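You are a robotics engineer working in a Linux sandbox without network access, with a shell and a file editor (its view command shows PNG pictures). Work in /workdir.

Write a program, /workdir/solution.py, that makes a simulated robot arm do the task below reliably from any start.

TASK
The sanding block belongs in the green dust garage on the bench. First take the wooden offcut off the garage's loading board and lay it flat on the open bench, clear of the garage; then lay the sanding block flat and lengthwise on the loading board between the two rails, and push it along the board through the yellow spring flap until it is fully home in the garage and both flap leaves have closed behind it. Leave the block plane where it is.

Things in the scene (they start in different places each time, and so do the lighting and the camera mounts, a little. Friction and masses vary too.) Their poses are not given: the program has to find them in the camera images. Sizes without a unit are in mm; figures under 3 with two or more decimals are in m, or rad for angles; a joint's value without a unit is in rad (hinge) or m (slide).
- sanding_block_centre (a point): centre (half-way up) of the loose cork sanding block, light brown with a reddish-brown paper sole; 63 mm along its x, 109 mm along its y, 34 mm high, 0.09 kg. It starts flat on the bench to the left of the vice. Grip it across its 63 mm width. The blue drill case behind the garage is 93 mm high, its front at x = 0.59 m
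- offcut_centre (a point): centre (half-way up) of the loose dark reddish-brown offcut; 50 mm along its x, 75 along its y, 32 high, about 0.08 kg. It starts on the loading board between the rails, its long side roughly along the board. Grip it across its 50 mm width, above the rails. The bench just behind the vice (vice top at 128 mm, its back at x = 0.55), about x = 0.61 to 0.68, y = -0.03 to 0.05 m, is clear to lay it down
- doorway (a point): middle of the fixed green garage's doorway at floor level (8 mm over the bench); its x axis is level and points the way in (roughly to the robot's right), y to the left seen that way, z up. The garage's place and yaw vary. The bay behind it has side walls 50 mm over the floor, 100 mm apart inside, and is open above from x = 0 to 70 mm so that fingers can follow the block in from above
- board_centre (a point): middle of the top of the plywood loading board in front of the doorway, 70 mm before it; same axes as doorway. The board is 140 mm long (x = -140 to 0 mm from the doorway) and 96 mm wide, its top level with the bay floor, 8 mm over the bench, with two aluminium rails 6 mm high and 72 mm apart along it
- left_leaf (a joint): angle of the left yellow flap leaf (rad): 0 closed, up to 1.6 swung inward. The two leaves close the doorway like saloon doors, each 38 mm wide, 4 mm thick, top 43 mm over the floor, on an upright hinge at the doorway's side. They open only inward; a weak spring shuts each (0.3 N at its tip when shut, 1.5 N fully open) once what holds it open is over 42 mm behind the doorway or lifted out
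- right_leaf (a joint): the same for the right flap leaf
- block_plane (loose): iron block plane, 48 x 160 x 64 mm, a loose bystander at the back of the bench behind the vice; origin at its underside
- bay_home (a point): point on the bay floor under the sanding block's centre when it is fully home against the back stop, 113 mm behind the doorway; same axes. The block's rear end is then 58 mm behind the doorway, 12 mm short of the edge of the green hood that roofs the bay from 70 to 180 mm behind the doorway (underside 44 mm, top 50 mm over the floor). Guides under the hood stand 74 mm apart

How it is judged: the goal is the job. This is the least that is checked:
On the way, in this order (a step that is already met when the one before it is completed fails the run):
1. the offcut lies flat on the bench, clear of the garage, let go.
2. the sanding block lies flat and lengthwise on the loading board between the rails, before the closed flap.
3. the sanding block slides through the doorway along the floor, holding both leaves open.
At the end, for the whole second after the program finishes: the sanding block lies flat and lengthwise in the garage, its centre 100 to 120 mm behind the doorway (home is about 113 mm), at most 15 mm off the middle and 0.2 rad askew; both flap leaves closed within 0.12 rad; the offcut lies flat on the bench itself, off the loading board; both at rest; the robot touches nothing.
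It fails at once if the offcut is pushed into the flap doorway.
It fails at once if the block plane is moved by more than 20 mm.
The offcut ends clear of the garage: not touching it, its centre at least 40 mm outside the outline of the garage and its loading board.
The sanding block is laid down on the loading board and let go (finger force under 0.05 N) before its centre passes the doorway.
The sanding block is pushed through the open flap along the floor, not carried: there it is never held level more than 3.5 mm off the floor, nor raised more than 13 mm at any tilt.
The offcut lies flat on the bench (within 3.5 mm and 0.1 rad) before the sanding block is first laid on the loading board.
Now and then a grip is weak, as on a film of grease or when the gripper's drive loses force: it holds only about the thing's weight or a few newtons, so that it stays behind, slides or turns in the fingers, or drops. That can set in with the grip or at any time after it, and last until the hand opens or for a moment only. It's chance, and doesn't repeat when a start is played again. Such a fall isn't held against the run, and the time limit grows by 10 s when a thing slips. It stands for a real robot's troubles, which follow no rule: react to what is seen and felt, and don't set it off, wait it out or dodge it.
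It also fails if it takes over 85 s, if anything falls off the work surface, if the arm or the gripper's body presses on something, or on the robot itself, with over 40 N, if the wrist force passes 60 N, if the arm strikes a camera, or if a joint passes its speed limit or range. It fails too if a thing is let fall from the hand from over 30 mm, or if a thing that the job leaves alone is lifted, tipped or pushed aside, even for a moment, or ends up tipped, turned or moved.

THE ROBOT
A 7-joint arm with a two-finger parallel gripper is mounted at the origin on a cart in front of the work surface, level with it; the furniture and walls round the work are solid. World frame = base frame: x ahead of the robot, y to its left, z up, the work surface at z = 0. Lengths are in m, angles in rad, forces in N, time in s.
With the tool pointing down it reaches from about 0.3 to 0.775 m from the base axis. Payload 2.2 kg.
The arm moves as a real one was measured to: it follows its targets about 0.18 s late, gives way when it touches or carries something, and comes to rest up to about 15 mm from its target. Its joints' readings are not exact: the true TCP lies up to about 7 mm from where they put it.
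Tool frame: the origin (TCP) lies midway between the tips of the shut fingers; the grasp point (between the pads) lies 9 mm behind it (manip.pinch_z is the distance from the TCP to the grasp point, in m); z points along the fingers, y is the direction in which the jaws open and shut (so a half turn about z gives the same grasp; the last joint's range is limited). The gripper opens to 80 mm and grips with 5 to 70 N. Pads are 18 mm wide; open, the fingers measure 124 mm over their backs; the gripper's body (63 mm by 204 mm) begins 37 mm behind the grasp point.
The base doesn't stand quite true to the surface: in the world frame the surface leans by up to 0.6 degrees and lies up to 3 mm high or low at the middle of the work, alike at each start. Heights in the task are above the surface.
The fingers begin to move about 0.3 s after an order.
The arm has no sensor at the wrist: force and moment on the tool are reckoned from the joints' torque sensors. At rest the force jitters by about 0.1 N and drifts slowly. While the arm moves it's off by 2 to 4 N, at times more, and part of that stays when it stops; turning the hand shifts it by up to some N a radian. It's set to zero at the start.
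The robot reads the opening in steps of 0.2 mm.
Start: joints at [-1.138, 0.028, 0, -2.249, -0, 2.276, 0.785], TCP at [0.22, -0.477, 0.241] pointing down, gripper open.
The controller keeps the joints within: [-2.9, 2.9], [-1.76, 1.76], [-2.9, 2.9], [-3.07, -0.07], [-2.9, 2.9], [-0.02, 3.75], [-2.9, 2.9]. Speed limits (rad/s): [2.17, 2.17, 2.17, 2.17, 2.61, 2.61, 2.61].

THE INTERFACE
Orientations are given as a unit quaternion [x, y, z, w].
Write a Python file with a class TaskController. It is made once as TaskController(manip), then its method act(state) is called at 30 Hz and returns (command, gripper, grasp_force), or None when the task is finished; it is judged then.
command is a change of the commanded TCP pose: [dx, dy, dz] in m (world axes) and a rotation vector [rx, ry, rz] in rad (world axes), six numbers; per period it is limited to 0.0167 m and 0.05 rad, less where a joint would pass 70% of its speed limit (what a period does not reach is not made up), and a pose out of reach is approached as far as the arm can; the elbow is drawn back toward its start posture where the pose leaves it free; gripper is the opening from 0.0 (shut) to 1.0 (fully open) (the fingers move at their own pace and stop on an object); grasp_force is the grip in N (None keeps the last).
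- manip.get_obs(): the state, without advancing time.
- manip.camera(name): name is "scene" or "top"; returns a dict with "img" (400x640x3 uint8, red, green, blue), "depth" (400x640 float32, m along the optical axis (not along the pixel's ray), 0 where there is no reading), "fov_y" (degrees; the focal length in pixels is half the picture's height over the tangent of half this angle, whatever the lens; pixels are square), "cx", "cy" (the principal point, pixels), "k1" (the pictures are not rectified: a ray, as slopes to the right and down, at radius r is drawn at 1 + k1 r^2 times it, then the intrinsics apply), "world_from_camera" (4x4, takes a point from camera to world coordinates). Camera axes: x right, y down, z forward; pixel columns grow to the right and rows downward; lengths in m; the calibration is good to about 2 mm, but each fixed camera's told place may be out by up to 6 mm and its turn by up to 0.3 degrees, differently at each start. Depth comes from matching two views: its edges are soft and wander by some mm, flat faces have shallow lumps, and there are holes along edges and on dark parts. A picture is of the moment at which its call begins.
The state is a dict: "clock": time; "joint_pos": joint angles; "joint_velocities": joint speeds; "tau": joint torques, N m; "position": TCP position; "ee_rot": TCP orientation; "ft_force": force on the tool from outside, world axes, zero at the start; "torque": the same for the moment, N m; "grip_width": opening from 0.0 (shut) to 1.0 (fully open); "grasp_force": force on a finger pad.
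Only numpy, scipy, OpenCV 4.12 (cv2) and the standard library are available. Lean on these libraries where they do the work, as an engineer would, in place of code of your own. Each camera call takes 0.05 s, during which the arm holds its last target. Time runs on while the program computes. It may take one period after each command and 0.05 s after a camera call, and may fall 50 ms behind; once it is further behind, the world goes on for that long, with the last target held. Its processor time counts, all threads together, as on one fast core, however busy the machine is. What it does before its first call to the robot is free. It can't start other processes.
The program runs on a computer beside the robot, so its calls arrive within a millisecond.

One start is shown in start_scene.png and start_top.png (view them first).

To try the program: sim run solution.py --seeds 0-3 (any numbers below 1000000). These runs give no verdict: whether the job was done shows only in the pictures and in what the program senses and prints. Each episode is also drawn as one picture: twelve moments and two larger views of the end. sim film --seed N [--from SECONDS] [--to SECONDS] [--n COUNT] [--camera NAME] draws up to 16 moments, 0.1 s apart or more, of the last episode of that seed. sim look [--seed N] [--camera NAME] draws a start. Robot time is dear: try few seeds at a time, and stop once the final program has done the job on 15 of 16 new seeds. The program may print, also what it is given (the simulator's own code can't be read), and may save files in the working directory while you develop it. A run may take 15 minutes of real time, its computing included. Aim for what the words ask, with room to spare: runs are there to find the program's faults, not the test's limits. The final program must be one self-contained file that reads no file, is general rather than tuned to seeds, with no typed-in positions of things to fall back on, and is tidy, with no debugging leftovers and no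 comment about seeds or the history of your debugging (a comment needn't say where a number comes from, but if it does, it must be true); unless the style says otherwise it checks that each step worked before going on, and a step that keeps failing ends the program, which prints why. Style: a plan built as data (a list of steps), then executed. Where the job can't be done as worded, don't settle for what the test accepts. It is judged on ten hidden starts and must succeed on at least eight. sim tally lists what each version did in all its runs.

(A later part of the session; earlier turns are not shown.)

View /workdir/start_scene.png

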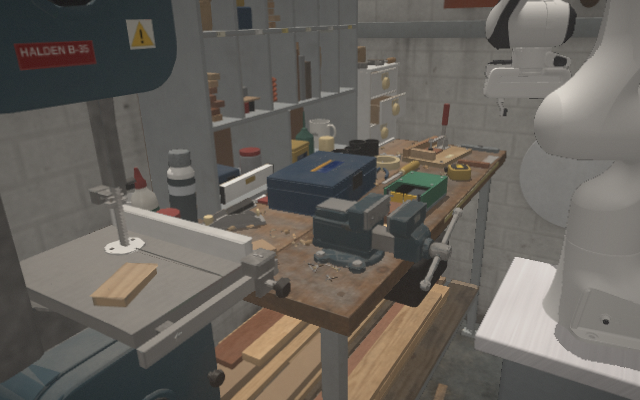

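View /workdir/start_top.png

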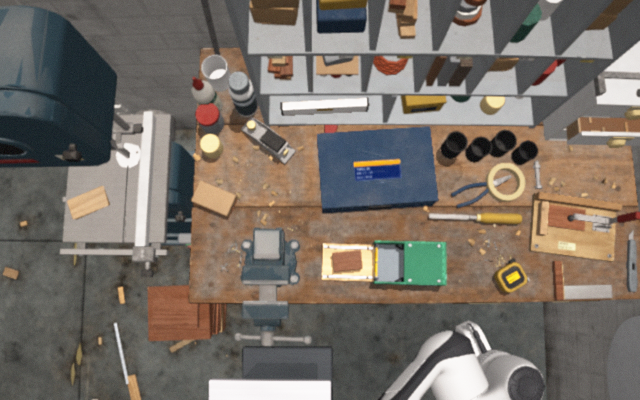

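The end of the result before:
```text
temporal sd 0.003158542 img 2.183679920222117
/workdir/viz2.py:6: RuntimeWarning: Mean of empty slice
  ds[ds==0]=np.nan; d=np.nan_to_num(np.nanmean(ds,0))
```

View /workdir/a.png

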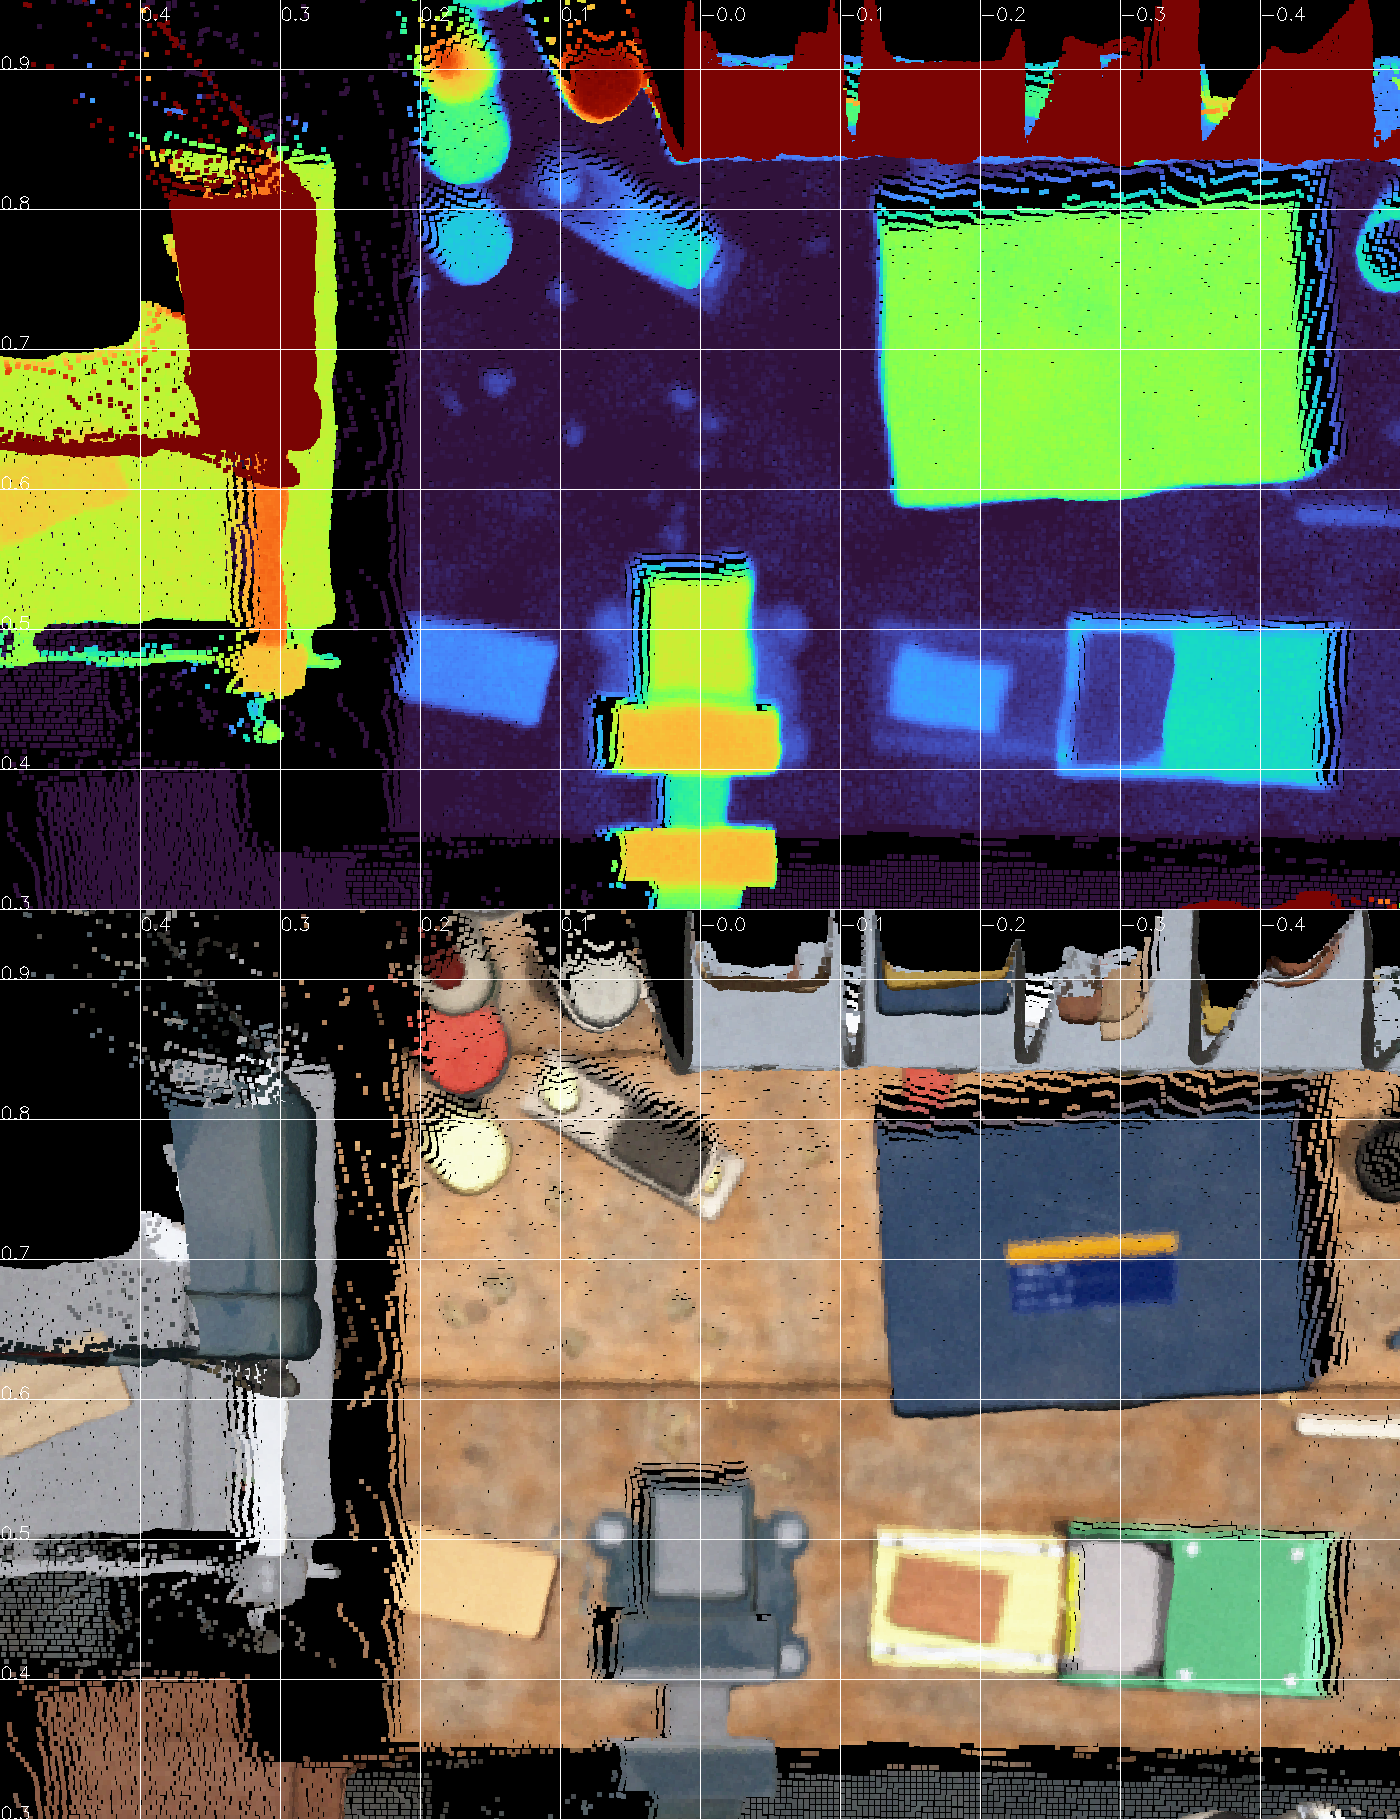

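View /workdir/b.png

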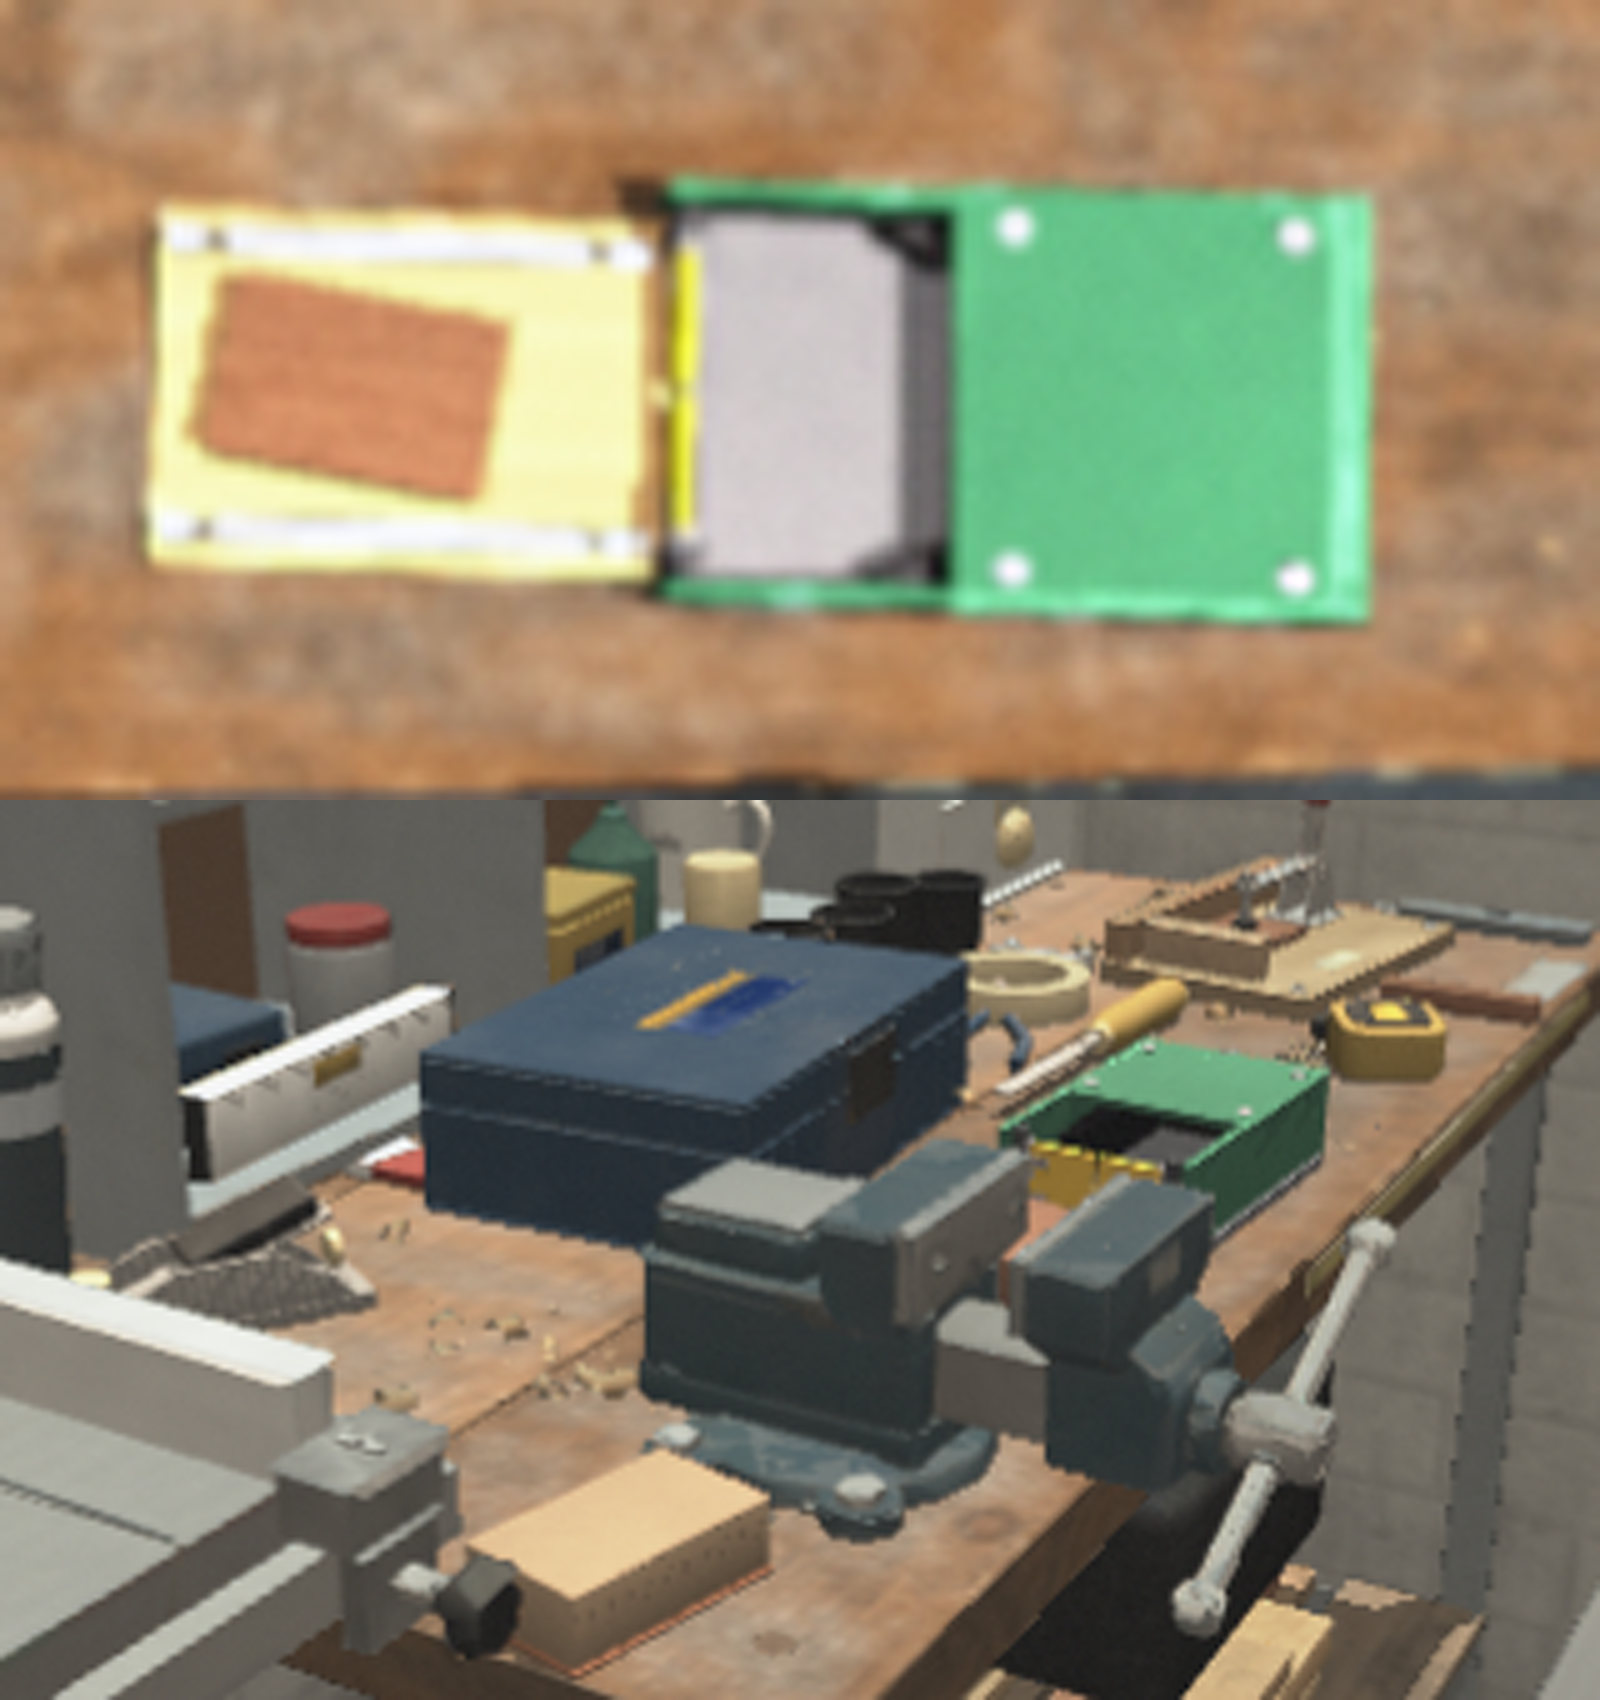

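```bash
cd /workdir; cat > dyn.py <<'E'
import numpy as np, pickle
from scipy.spatial.transform import Rotation as Ro
def down(y): return Ro.from_euler('z',y)*Ro.from_euler('x',np.pi)
class TaskController:
    def __init__(s,m): s.m=m; s.g=None; s.log=[]
    def mv(s,p,yaw,T,hold):
        p0,y0=s.p.copy(),s.y; n=int(T*30)
        for i in range(1,n+1+int(hold*30)):
            u=min(1,i/n); u=u*u*(3-2*u)
            q=p0+(np.array(p)-p0)*u; y=y0+(yaw-y0)*u
            d=np.r_[q-s.p,0,0,y-s.y]; s.p,s.y=q,y
            st=s.st
            s.log.append(np.r_[st['clock'],q,st['position'],(st and Ro.from_quat(st['ee_rot'])*down(y).inv()).as_rotvec(),st['ft_force'],st['grip_width'],st['joint_pos']])
            yield d,0.0,20
    def run(s):
        s.p=np.array([.22,-.477,.241]); s.y=-1.138
        yield from s.mv([.455,-.33,.2],1.57,2.8,.7)
        yield from s.mv([.455,-.33,.12],1.57,.8,.7)
        yield from s.mv([.485,-.33,.12],1.57,1.2,.5)
        yield from s.mv([.455,-.33,.12],1.57,1.2,.5)
        yield from s.mv([.455,-.36,.12],1.57,1.2,.5)
        yield from s.mv([.455,-.36,.08],1.57,.6,.3)
        for i in range(70):
            yield from s.mv(s.p-[0,0,.0007],1.57,1/29,0)
            if s.st['ft_force'][2]>12: break
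        yield from s.mv(s.p,1.57,.1,.5)
        yield from s.mv([.455,-.36,.22],1.57,.8,.1)
        yield from s.mv([.37,.22,.22],1.57,2.,.7)
        np.save('/workdir/dyn.npy',s.log); pickle.dump(s.m.camera('top'),open('/workdir/view.pk','wb'))
    def act(s,st):
        s.st=st
        if s.g is None: s.g=s.run()
        return next(s.g,None)
E
sim run dyn.py --seeds 5; python3 -c "
import numpy as np,pickle,cv2
np.set_printoptions(precision=1,suppress=True,linewidth=200)
L=np.load('dyn.npy')
for r in L[::4]: print('%.2f'%r[0],r[1:4]*1e3,(r[4:7]-r[1:4])*1e3,r[7:10]*1e3,r[10:13],'%.2f'%r[13])
cv2.imwrite('a.png',cv2.resize(pickle.load(open('view.pk','rb'))['img'][...,::-1],None,fx=2,fy=2))
"
```

View /workdir/a.png

```text
seed 5: ran (18.68 s)
  peaks (forces smoothed over 0.04 s; joint_speed as a share of its limit): {'wrist_N': 14.35, 'joint_speed': 0.44}
seed 5 drawn, picture: /workdir/pics/film_9_5.png
1 run
0.00 [ 220.1 -476.9  241. ] [0.2 0.  1.1] [-1.5 -0.7 -1.1] [0. 0. 0.] 1.00
0.13 [ 222.4 -475.5  240.6] [-2.1 -1.4  1.5] [ -1.5  -0.7 -27.6] [-0.1 -0.1  0.1] 1.00
0.27 [ 227.5 -472.3  239.7] [-6.4 -4.3  2.4] [ -1.5  -0.8 -84.7] [-1.2 -1.3 -0.3] 1.00
0.40 [ 235.1 -467.5  238.4] [-9.9 -7.1  3.7] [  -1.4   -1.  -143. ] [ 1.5 -1.3  0. ] 0.92
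0.53 [ 245.  -461.4  236.6] [-12.4  -9.7   5.5] [  -1.2   -1.2 -191.2] [-1.2  0.3 -1.8] 0.76
0.67 [ 256.7 -454.   234.6] [-14.5 -12.1   7.4] [  -0.8   -1.3 -232. ] [-0.7 -3.4  0.1] 0.60
0.80 [ 270.1 -445.7  232.3] [-16.7 -13.4   8.7] [   1.3   -0.3 -266.6] [-0.8 -2.  -0.8] 0.43
0.93 [ 284.7 -436.5  229.7] [-18.8 -13.7   9.7] [   4.3    1.7 -295.3] [-0.8 -2.8  0.6] 0.27
1.07 [ 300.3 -426.8  227. ] [-20.5 -14.   10.6] [   5.9    2.7 -318. ] [-2.  -3.3  0.7] 0.10
1.20 [ 316.6 -416.6  224.1] [-21.5 -14.3  11.1] [   6.2    2.3 -335. ] [-0.2 -2.4 -0.1] 0.01
1.33 [ 333.3 -406.1  221.2] [-22.1 -14.2  11.1] [   6.8    1.5 -346.2] [-1.7 -4.5 -1. ] 0.01
1.47 [ 350.1 -395.6  218.3] [-22.6 -13.5  10.7] [   7.6    0.5 -351.8] [-3.2 -5.2  0.5] 0.01
1.60 [ 366.6 -385.3  215.4] [-23.4 -12.   10.1] [   7.6    0.  -351.2] [-0.3 -5.4  0.6] 0.01
1.73 [ 382.6 -375.3  212.6] [-24.2  -9.9   9.2] [   6.9    0.  -344.4] [-2.4 -5.3 -0.7] 0.01
1.87 [ 397.8 -365.8  210. ] [-25.2  -7.3   8.1] [   5.8    0.2 -331.6] [ 0.2 -5.8 -1.1] 0.01
2.00 [ 411.8 -357.   207.5] [-25.2  -5.2   7.7] [   4.8    0.3 -313. ] [-1.6 -6.2 -0.1] 0.01
2.13 [ 424.4 -349.2  205.3] [-23.9  -3.7   7.5] [   4.2    0.3 -288.7] [-1.2 -7.1 -0.5] 0.01
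2.27 [ 435.2 -342.4  203.5] [-21.9  -2.2   7.2] [   4.2    0.4 -258.5] [ 1.1 -6.4  0.4] 0.01
2.40 [ 444.  -336.9  201.9] [-19.2  -0.6   6.6] [   4.6    0.7 -222.5] [ 0.2 -8.2  0.8] 0.01
2.53 [ 450.4 -332.9  200.8] [-15.9   1.2   5.8] [   5.1    0.8 -180.6] [-0.3 -8.   1.1] 0.01
2.67 [ 454.1 -330.5  200.2] [-12.    3.2   4.9] [   5.5    0.5 -132.9] [ 3.2 -8.5 -0.3] 0.01
2.80 [ 455. -330.  200.] [-7.4  5.6  3.9] [  6.4  -0.2 -80.3] [ 0.5 -8.   1.2] 0.01
2.93 [ 455. -330.  200.] [-4.2  7.4  3.3] [  7.2  -1.  -47.7] [ 2.2 -7.   0.3] 0.01
3.07 [ 455. -330.  200.] [-3.3  7.7  3.1] [  6.9  -1.  -35.7] [ 2.1 -7.5 -0.8] 0.01
3.20 [ 455. -330.  200.] [-3.4  7.2  3.2] [  5.6  -0.5 -31.6] [ 1.4 -8.  -0.6] 0.01
3.33 [ 455. -330.  200.] [-3.6  6.7  3.1] [  4.4   0.3 -29.7] [ 0.6 -8.  -0.3] 0.01
3.47 [ 455. -330.  200.] [-3.7  6.5  3.1] [  3.2   1.3 -28.6] [ 1.  -8.2 -1.4] 0.01
3.60 [ 455.  -330.   194.1] [-3.8  6.4  8.9] [  2.2   2.2 -27.8] [ 0.8 -7.9 -1.3] 0.01
3.73 [ 455.  -330.   179.3] [-3.7  6.3 22.4] [  1.8   3.3 -27.4] [ 0.6 -8.1 -1.3] 0.01
3.87 [ 455. -330.  160.] [-2.4  5.6 34.7] [  2.5   1.9 -27.4] [ 0.5 -8.1  3. ] 0.01
4.00 [ 455.  -330.   140.7] [-0.4  4.6 38.8] [  6.1  -0.1 -28. ] [ 1.8 -9.1  1. ] 0.01
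4.13 [ 455.  -330.   125.9] [ 1.3  3.7 33.1] [ 11.1  -0.8 -28.6] [ 1.7 -8.  -0.4] 0.01
4.27 [ 455. -330.  120.] [ 2.   3.1 19. ] [ 14.4   0.2 -27.7] [ 2.1 -7.1  0.5] 0.01
4.40 [ 455. -330.  120.] [2.  3.1 5.2] [ 16.5   1.4 -27.3] [ 2.9 -8.2  2.1] 0.01
4.53 [ 455. -330.  120.] [2.1 3.2 1. ] [ 16.1   2.2 -27. ] [ 2.2 -6.7  1.7] 0.01
4.67 [ 455. -330.  120.] [2.3 3.1 1. ] [ 14.1   2.1 -26.3] [ 3.  -7.4  2.4] 0.01
4.80 [ 455. -330.  120.] [2.4 3.  0.9] [ 12.6   2.8 -25.7] [ 3.2 -7.8  1.8] 0.01
4.93 [ 455. -330.  120.] [2.3 2.9 0.8] [ 11.3   3.6 -25.4] [ 2.3 -7.6  1.8] 0.01
5.07 [ 455.6 -330.   120. ] [1.6 2.7 0.7] [ 10.1   4.5 -25.2] [ 2.6 -6.7  2.3] 0.01
5.20 [ 458. -330.  120.] [-0.8  2.7  0.7] [  8.9   5.2 -24.8] [ 2.4 -6.5  2.6] 0.01
5.33 [ 461.7 -330.   120. ] [-4.2  3.1  0.6] [  7.7   5.8 -23.3] [ 3.2 -7.3  1.6] 0.01
5.47 [ 466.3 -330.   120. ] [-7.8  4.2  0.7] [  6.6   6.  -20.3] [ 3.  -8.6 -0.7] 0.01
5.60 [ 471.2 -330.   120. ] [-10.4   5.3   1.7] [  4.2   4.4 -16. ] [  3.2 -10.1  -0.7] 0.01
5.73 [ 476.1 -330.   120. ] [-11.4   5.6   3.7] [  0.2   0.3 -11.3] [ 2.9 -8.3  1.2] 0.01
5.87 [ 480.3 -330.   120. ] [-11.    5.6   4.9] [-3.3 -3.8 -6.6] [ 0.9 -7.   0.8] 0.01
6.00 [ 483.4 -330.   120. ] [-9.6  5.3  4.8] [-5.7 -6.6 -2.4] [ 2.  -5.4  1.3] 0.01
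6.13 [ 484.9 -330.   120. ] [-7.2  4.9  4.1] [-7.3 -8.3  0.9] [ 1.4 -7.2  0. ] 0.01
6.27 [ 485. -330.  120.] [-4.7  4.5  3.5] [-8.  -8.2  2.9] [ 1.2 -6.9 -1.3] 0.01
6.40 [ 485. -330.  120.] [-3.6  4.   3.2] [-8.7 -7.5  3.7] [ 1.1 -6.4 -0.1] 0.01
6.53 [ 485. -330.  120.] [-3.4  3.6  3.1] [-9.5 -6.9  3.6] [ 2.  -5.6  0.3] 0.01
6.67 [ 485. -330.  120.] [-3.5  3.4  3.2] [-10.3  -6.3   3.6] [ 2.3 -6.8  0.2] 0.01
6.80 [ 484. -330.  120.] [-2.5  3.3  3.2] [-11.   -5.8   3.7] [ 2.5 -7.2  0.4] 0.01
6.93 [ 481.2 -330.   120. ] [0.1 3.1 3.1] [-11.7  -5.3   3.6] [ 2.3 -6.8 -0.1] 0.01
7.07 [ 477.2 -330.   120. ] [3.5 2.3 3.1] [-12.4  -4.6   2.3] [ 1.6 -6.7 -0.6] 0.01
7.20 [ 472.5 -330.   120. ] [7.1 0.8 3. ] [-13.2  -3.7  -0.5] [ 1.2 -7.8 -0.4] 0.01
7.33 [ 467.5 -330.   120. ] [10.7 -1.1  2.9] [-14.1  -2.5  -4. ] [ 0.5 -7.5 -0.4] 0.01
7.47 [ 462.8 -330.   120. ] [12.9 -2.4  1.9] [-13.8   0.6  -7.7] [ 1.3 -6.5  0.3] 0.01
7.60 [ 458.8 -330.   120. ] [13.3 -2.8 -0.4] [-11.7   6.2 -11.3] [ 1.9 -7.1 -0.7] 0.01
7.73 [ 456. -330.  120.] [12.4 -2.9 -2.5] [ -9.5  11.8 -14.4] [ 1.1 -8.  -0.1] 0.01
7.87 [ 455. -330.  120.] [10.2 -2.8 -3.2] [ -8.1  15.2 -15.7] [ 1.5 -7.9 -1.6] 0.01
8.00 [ 455. -330.  120.] [ 8.1 -2.6 -2.8] [ -7.5  16.4 -16.2] [ 2.2 -7.  -1.1] 0.01
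8.13 [ 455. -330.  120.] [ 7.2 -2.5 -2.2] [ -7.4  16.3 -16.3] [ 1.4 -5.8  0.2] 0.01
8.27 [ 455. -330.  120.] [ 7.  -2.3 -1.9] [ -7.2  16.2 -16.3] [ 1.4 -6.3  0.3] 0.01
8.40 [ 455.  -330.1  120. ] [ 6.8 -2.3 -2. ] [ -6.9  16.2 -16.3] [ 2.2 -6.4  0.2] 0.01
8.53 [ 455.  -331.6  120. ] [ 6.7 -0.9 -2. ] [ -6.7  16.2 -16.4] [ 2.3 -6.1  0.4] 0.01
8.67 [ 455.  -334.7  120. ] [ 6.4  1.8 -2. ] [ -6.6  16.2 -16.4] [ 2.6 -6.1  0.8] 0.01
8.80 [ 455.  -338.9  120. ] [ 5.4  4.7 -2.1] [ -6.8  16.5 -16.4] [ 1.5 -6.7  1.1] 0.01
8.93 [ 455.  -343.8  120. ] [ 3.8  7.4 -2.1] [ -7.3  17.  -16.4] [ 1.5 -7.6  0.1] 0.01
9.07 [ 455.  -348.7  120. ] [ 1.9  9.8 -2.1] [ -8.   17.6 -16.3] [ 2.6 -6.2  0.8] 0.01
9.20 [ 455.  -353.3  120. ] [ 0.  11.5 -2. ] [ -8.8  17.9 -16.1] [ 3.9 -5.6  1.3] 0.01
9.33 [ 455. -357.  120.] [-1.  11.5 -0.8] [-10.8  15.9 -16. ] [ 2.6 -7.2  2.5] 0.01
9.47 [ 455.  -359.4  120. ] [-1.5 10.   0.7] [-13.3  12.7 -16.2] [ 1.6 -7.2  0.2] 0.01
9.60 [ 455. -360.  120.] [-1.9  7.5  2. ] [-15.2  10.2 -16.3] [ 1.4 -7.3  0.8] 0.01
9.73 [ 455. -360.  120.] [-2.   6.1  2.7] [-16.1   8.8 -16.1] [ 2.6 -6.1  0.8] 0.01
9.87 [ 455. -360.  120.] [-2.   5.9  2.8] [-16.2   8.6 -15.8] [ 2.7 -5.8  0.8] 0.01
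10.00 [ 455. -360.  120.] [-2.   5.9  2.8] [-16.2   8.6 -15.7] [ 2.9 -5.9  0.4] 0.01
10.13 [ 455.  -360.   118.6] [-2.   5.9  4.1] [-16.2   8.5 -15.7] [ 3.1 -5.8  0.3] 0.01
10.27 [ 455.  -360.   109.6] [-2.   5.9 13. ] [-16.    8.6 -15.6] [ 3.1 -5.9  0.2] 0.01
10.40 [ 455.  -360.    96.7] [-2.7  6.5 23.2] [-13.3  11.9 -15.6] [ 2.7 -7.1  1.2] 0.01
10.53 [ 455. -360.   85.] [-3.1  7.  26.1] [-10.9  14.2 -15.3] [ 2.4 -6.   1. ] 0.01
10.67 [ 455. -360.   80.] [-3.5  7.6 18. ] [ -9.   15.2 -14.9] [ 2.9 -7.1  1.6] 0.01
10.80 [ 455. -360.   80.] [-4.   8.2  6.4] [ -7.2  16.5 -14.7] [ 0.7 -6.2  2.4] 0.01
10.93 [ 455. -360.   80.] [-3.9  8.   1.8] [ -6.4  17.1 -14.7] [ 1.3 -7.6  1.3] 0.01
11.07 [ 455.  -360.    77.9] [-3.1  7.3  4.3] [ -7.6  15.7 -14.8] [ 2.3 -7.4  1. ] 0.01
11.20 [ 455.  -360.    75.1] [-2.6  7.   7.6] [ -8.3  14.7 -14.8] [ 2.3 -7.2 -0. ] 0.01
11.33 [ 455.  -360.    72.3] [-2.7  7.1  9.5] [ -8.   15.1 -14.8] [ 3.1 -7.5 -0.7] 0.01
11.47 [ 455.  -360.    69.5] [-2.8  7.2 10. ] [ -7.7  15.2 -14.7] [ 2.2 -6.7  0.9] 0.01
11.60 [ 455.  -360.    66.7] [-3.1  7.4  9.6] [ -7.3  15.3 -14.6] [ 2.2 -5.7  0.5] 0.01
11.73 [ 455.  -360.    63.9] [-3.3  7.6  9.3] [ -7.1  15.4 -14.6] [ 0.6 -7.3  1.7] 0.01
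11.87 [ 455.  -360.    61.1] [-3.4  7.7  9.3] [ -6.9  15.4 -14.6] [-0.3 -7.7  0.4] 0.01
12.00 [ 455.  -360.    58.3] [-3.4  7.7  9.4] [ -6.8  15.3 -14.6] [ 1.9 -6.7  1.8] 0.01
12.13 [ 455.  -360.    55.5] [-3.4  7.7  9.5] [ -6.6  15.2 -14.6] [ 2.9 -7.9  0.4] 0.01
12.27 [ 455.  -360.    52.7] [-3.4  7.7  9.5] [ -6.5  15.1 -14.6] [ 1.8 -7.6  0.9] 0.01
12.40 [ 455.  -360.    49.9] [-3.3  7.6 10.2] [ -6.6  14.7 -14.4] [-1.  -5.7  1.7] 0.01
12.53 [ 455.  -360.    47.1] [-3.   7.4 12.9] [ -7.1  14.1 -14.3] [-1.1 -5.2  6.4] 0.01
12.67 [ 455.  -360.    44.3] [-3.   7.4 15.7] [ -7.1  14.1 -14.2] [-1.6 -5.7  6.4] 0.01
12.80 [ 455.  -360.    41.5] [-3.   7.4 18.4] [ -7.   14.2 -14.1] [-2.  -5.2  7.9] 0.01
12.93 [ 455.  -360.    38.7] [-3.   7.5 21.2] [ -7.   14.2 -14. ] [-2.6 -4.7  9.6] 0.01
13.07 [ 455.  -360.    35.9] [-3.1  7.5 24. ] [ -7.   14.2 -13.8] [-3.3 -4.2 11.4] 0.01
13.20 [ 455.  -360.    35.2] [-3.1  7.5 24.6] [ -6.9  14.2 -13.7] [-3.9 -3.7 12.9] 0.01
13.33 [ 455.  -360.    35.2] [-3.1  7.5 24.6] [ -6.9  14.1 -13.6] [-3.8 -3.9 12.9] 0.01
13.47 [ 455.  -360.    35.2] [-3.1  7.5 24.6] [ -6.8  14.1 -13.6] [-3.9 -4.1 12.9] 0.01
13.60 [ 455.  -360.    35.2] [-3.1  7.5 24.6] [ -6.8  14.1 -13.6] [-3.9 -3.9 12.8] 0.01
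13.73 [ 455.  -360.    36.1] [-3.1  7.4 23.7] [ -6.8  14.1 -13.6] [-4.  -4.  12.8] 0.01
13.87 [ 455.  -360.    55.9] [-3.1  7.5  3.9] [ -6.8  14.1 -13.6] [-3.8 -4.  12.7] 0.01
14.00 [ 455.  -360.    93.7] [ -2.8   7.3 -33.4] [ -7.3  13.4 -13.6] [ 0.9 -7.1  0.8] 0.01
14.13 [ 455.  -360.   139.1] [  0.3   4.4 -70.3] [-12.1   8.1 -14.1] [ 0.5 -5.9 -2.2] 0.01
14.27 [ 455. -360.  182.] [  4.3   0.4 -81.6] [-15.6   7.2 -15.4] [ 2.9 -6.  -2.1] 0.01
14.40 [ 455.  -360.   212.1] [  6.7  -2.5 -62.9] [-20.4   5.6 -17.2] [ 1.5 -8.5  0.3] 0.01
14.53 [ 455. -360.  220.] [  5.7  -2.4 -24.5] [-24.6   2.4 -18.9] [ 0.9 -6.5  0.7] 0.01
14.67 [ 454.7 -358.1  220. ] [ 3.3 -2.4  2.2] [-26.8  -0.4 -19.5] [ 0.  -7.2  0.8] 0.01
14.80 [ 452.6 -343.8  220. ] [  4.2 -15.9   6.8] [-25.9   0.9 -19.4] [ 0.8 -8.5  1.2] 0.01
14.93 [ 448.7 -317.   220. ] [  7.6 -39.1   3.9] [-21.1   5.9 -15.8] [-0.8 -9.9  2.1] 0.01
15.07 [ 443.3 -280.   220. ] [ 13.2 -60.8  -1.5] [-8.5 15.5  1.1] [ 1.8 -9.1 -1. ] 0.01
15.20 [ 436.6 -234.7  220. ] [ 19.9 -76.5  -4.2] [ 0.9 21.7 13.7] [-0.4 -9.2  0.5] 0.01
15.33 [ 429.1 -183.3  220. ] [ 26.4 -86.   -3.7] [ 4.8 23.6 20.9] [ 3.3 -9.4 -1.4] 0.01
15.47 [ 420.9 -127.7  220. ] [ 30.8 -90.2  -2.1] [ 7.1 24.3 25.9] [ 0.8 -7.2  0.5] 0.01
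15.60 [412.5 -70.  220. ] [ 32.7 -90.6  -0.8] [ 8.7 25.  29.6] [ 1.9 -8.4 -0.2] 0.01
15.73 [404.1 -12.3 220. ] [ 32.3 -87.7  -0.2] [ 9.2 25.7 32.3] [ 1.2 -8.2  0.3] 0.01
15.87 [395.9  43.3 220. ] [ 29.8 -82.6   0.3] [ 7.8 25.8 33.9] [ 2.7 -8.9  1.6] 0.01
16.00 [388.4  94.7 220. ] [ 26.  -75.8   0.7] [ 4.5 24.3 34.5] [ 0.8 -9.9  0.3] 0.01
16.13 [381.7 140.  220. ] [ 21.4 -67.3   1.2] [-0.1 20.9 34.1] [ 1.1 -8.8 -0.2] 0.01
16.27 [376.3 177.  220. ] [ 16.1 -57.3   0.8] [-5.2 15.9 32.9] [ 1.7 -6.3  0.4] 0.01
16.40 [372.4 203.8 220. ] [  8.5 -46.6  -0.1] [-13.    7.5  30.5] [ 2.6 -7.7 -0.2] 0.01
16.53 [370.3 218.1 220. ] [  1.6 -32.1   1.5] [-16.   -2.2  25.9] [ 2.2 -6.9  0.6] 0.01
16.67 [370. 220. 220.] [ -3.1 -13.9   3.4] [-11.4  -6.1  20. ] [ 0.7 -5.1 -0.3] 0.01
16.80 [370. 220. 220.] [-4.8 -4.3  3.4] [-5.9 -4.3 14.7] [ 0.8 -8.9  1.9] 0.01
16.93 [370. 220. 220.] [-4.5 -2.6  2.5] [-0.2 -0.1  9.1] [ 0.3 -7.8  2.5] 0.01
17.07 [370. 220. 220.] [-3.6 -3.4  2. ] [2.5 2.5 5.9] [-0.6 -8.5  0.2] 0.01
17.20 [370. 220. 220.] [-3.3 -3.8  1.9] [3.4 3.6 4.8] [ 0.2 -7.6  1.4] 0.01
```

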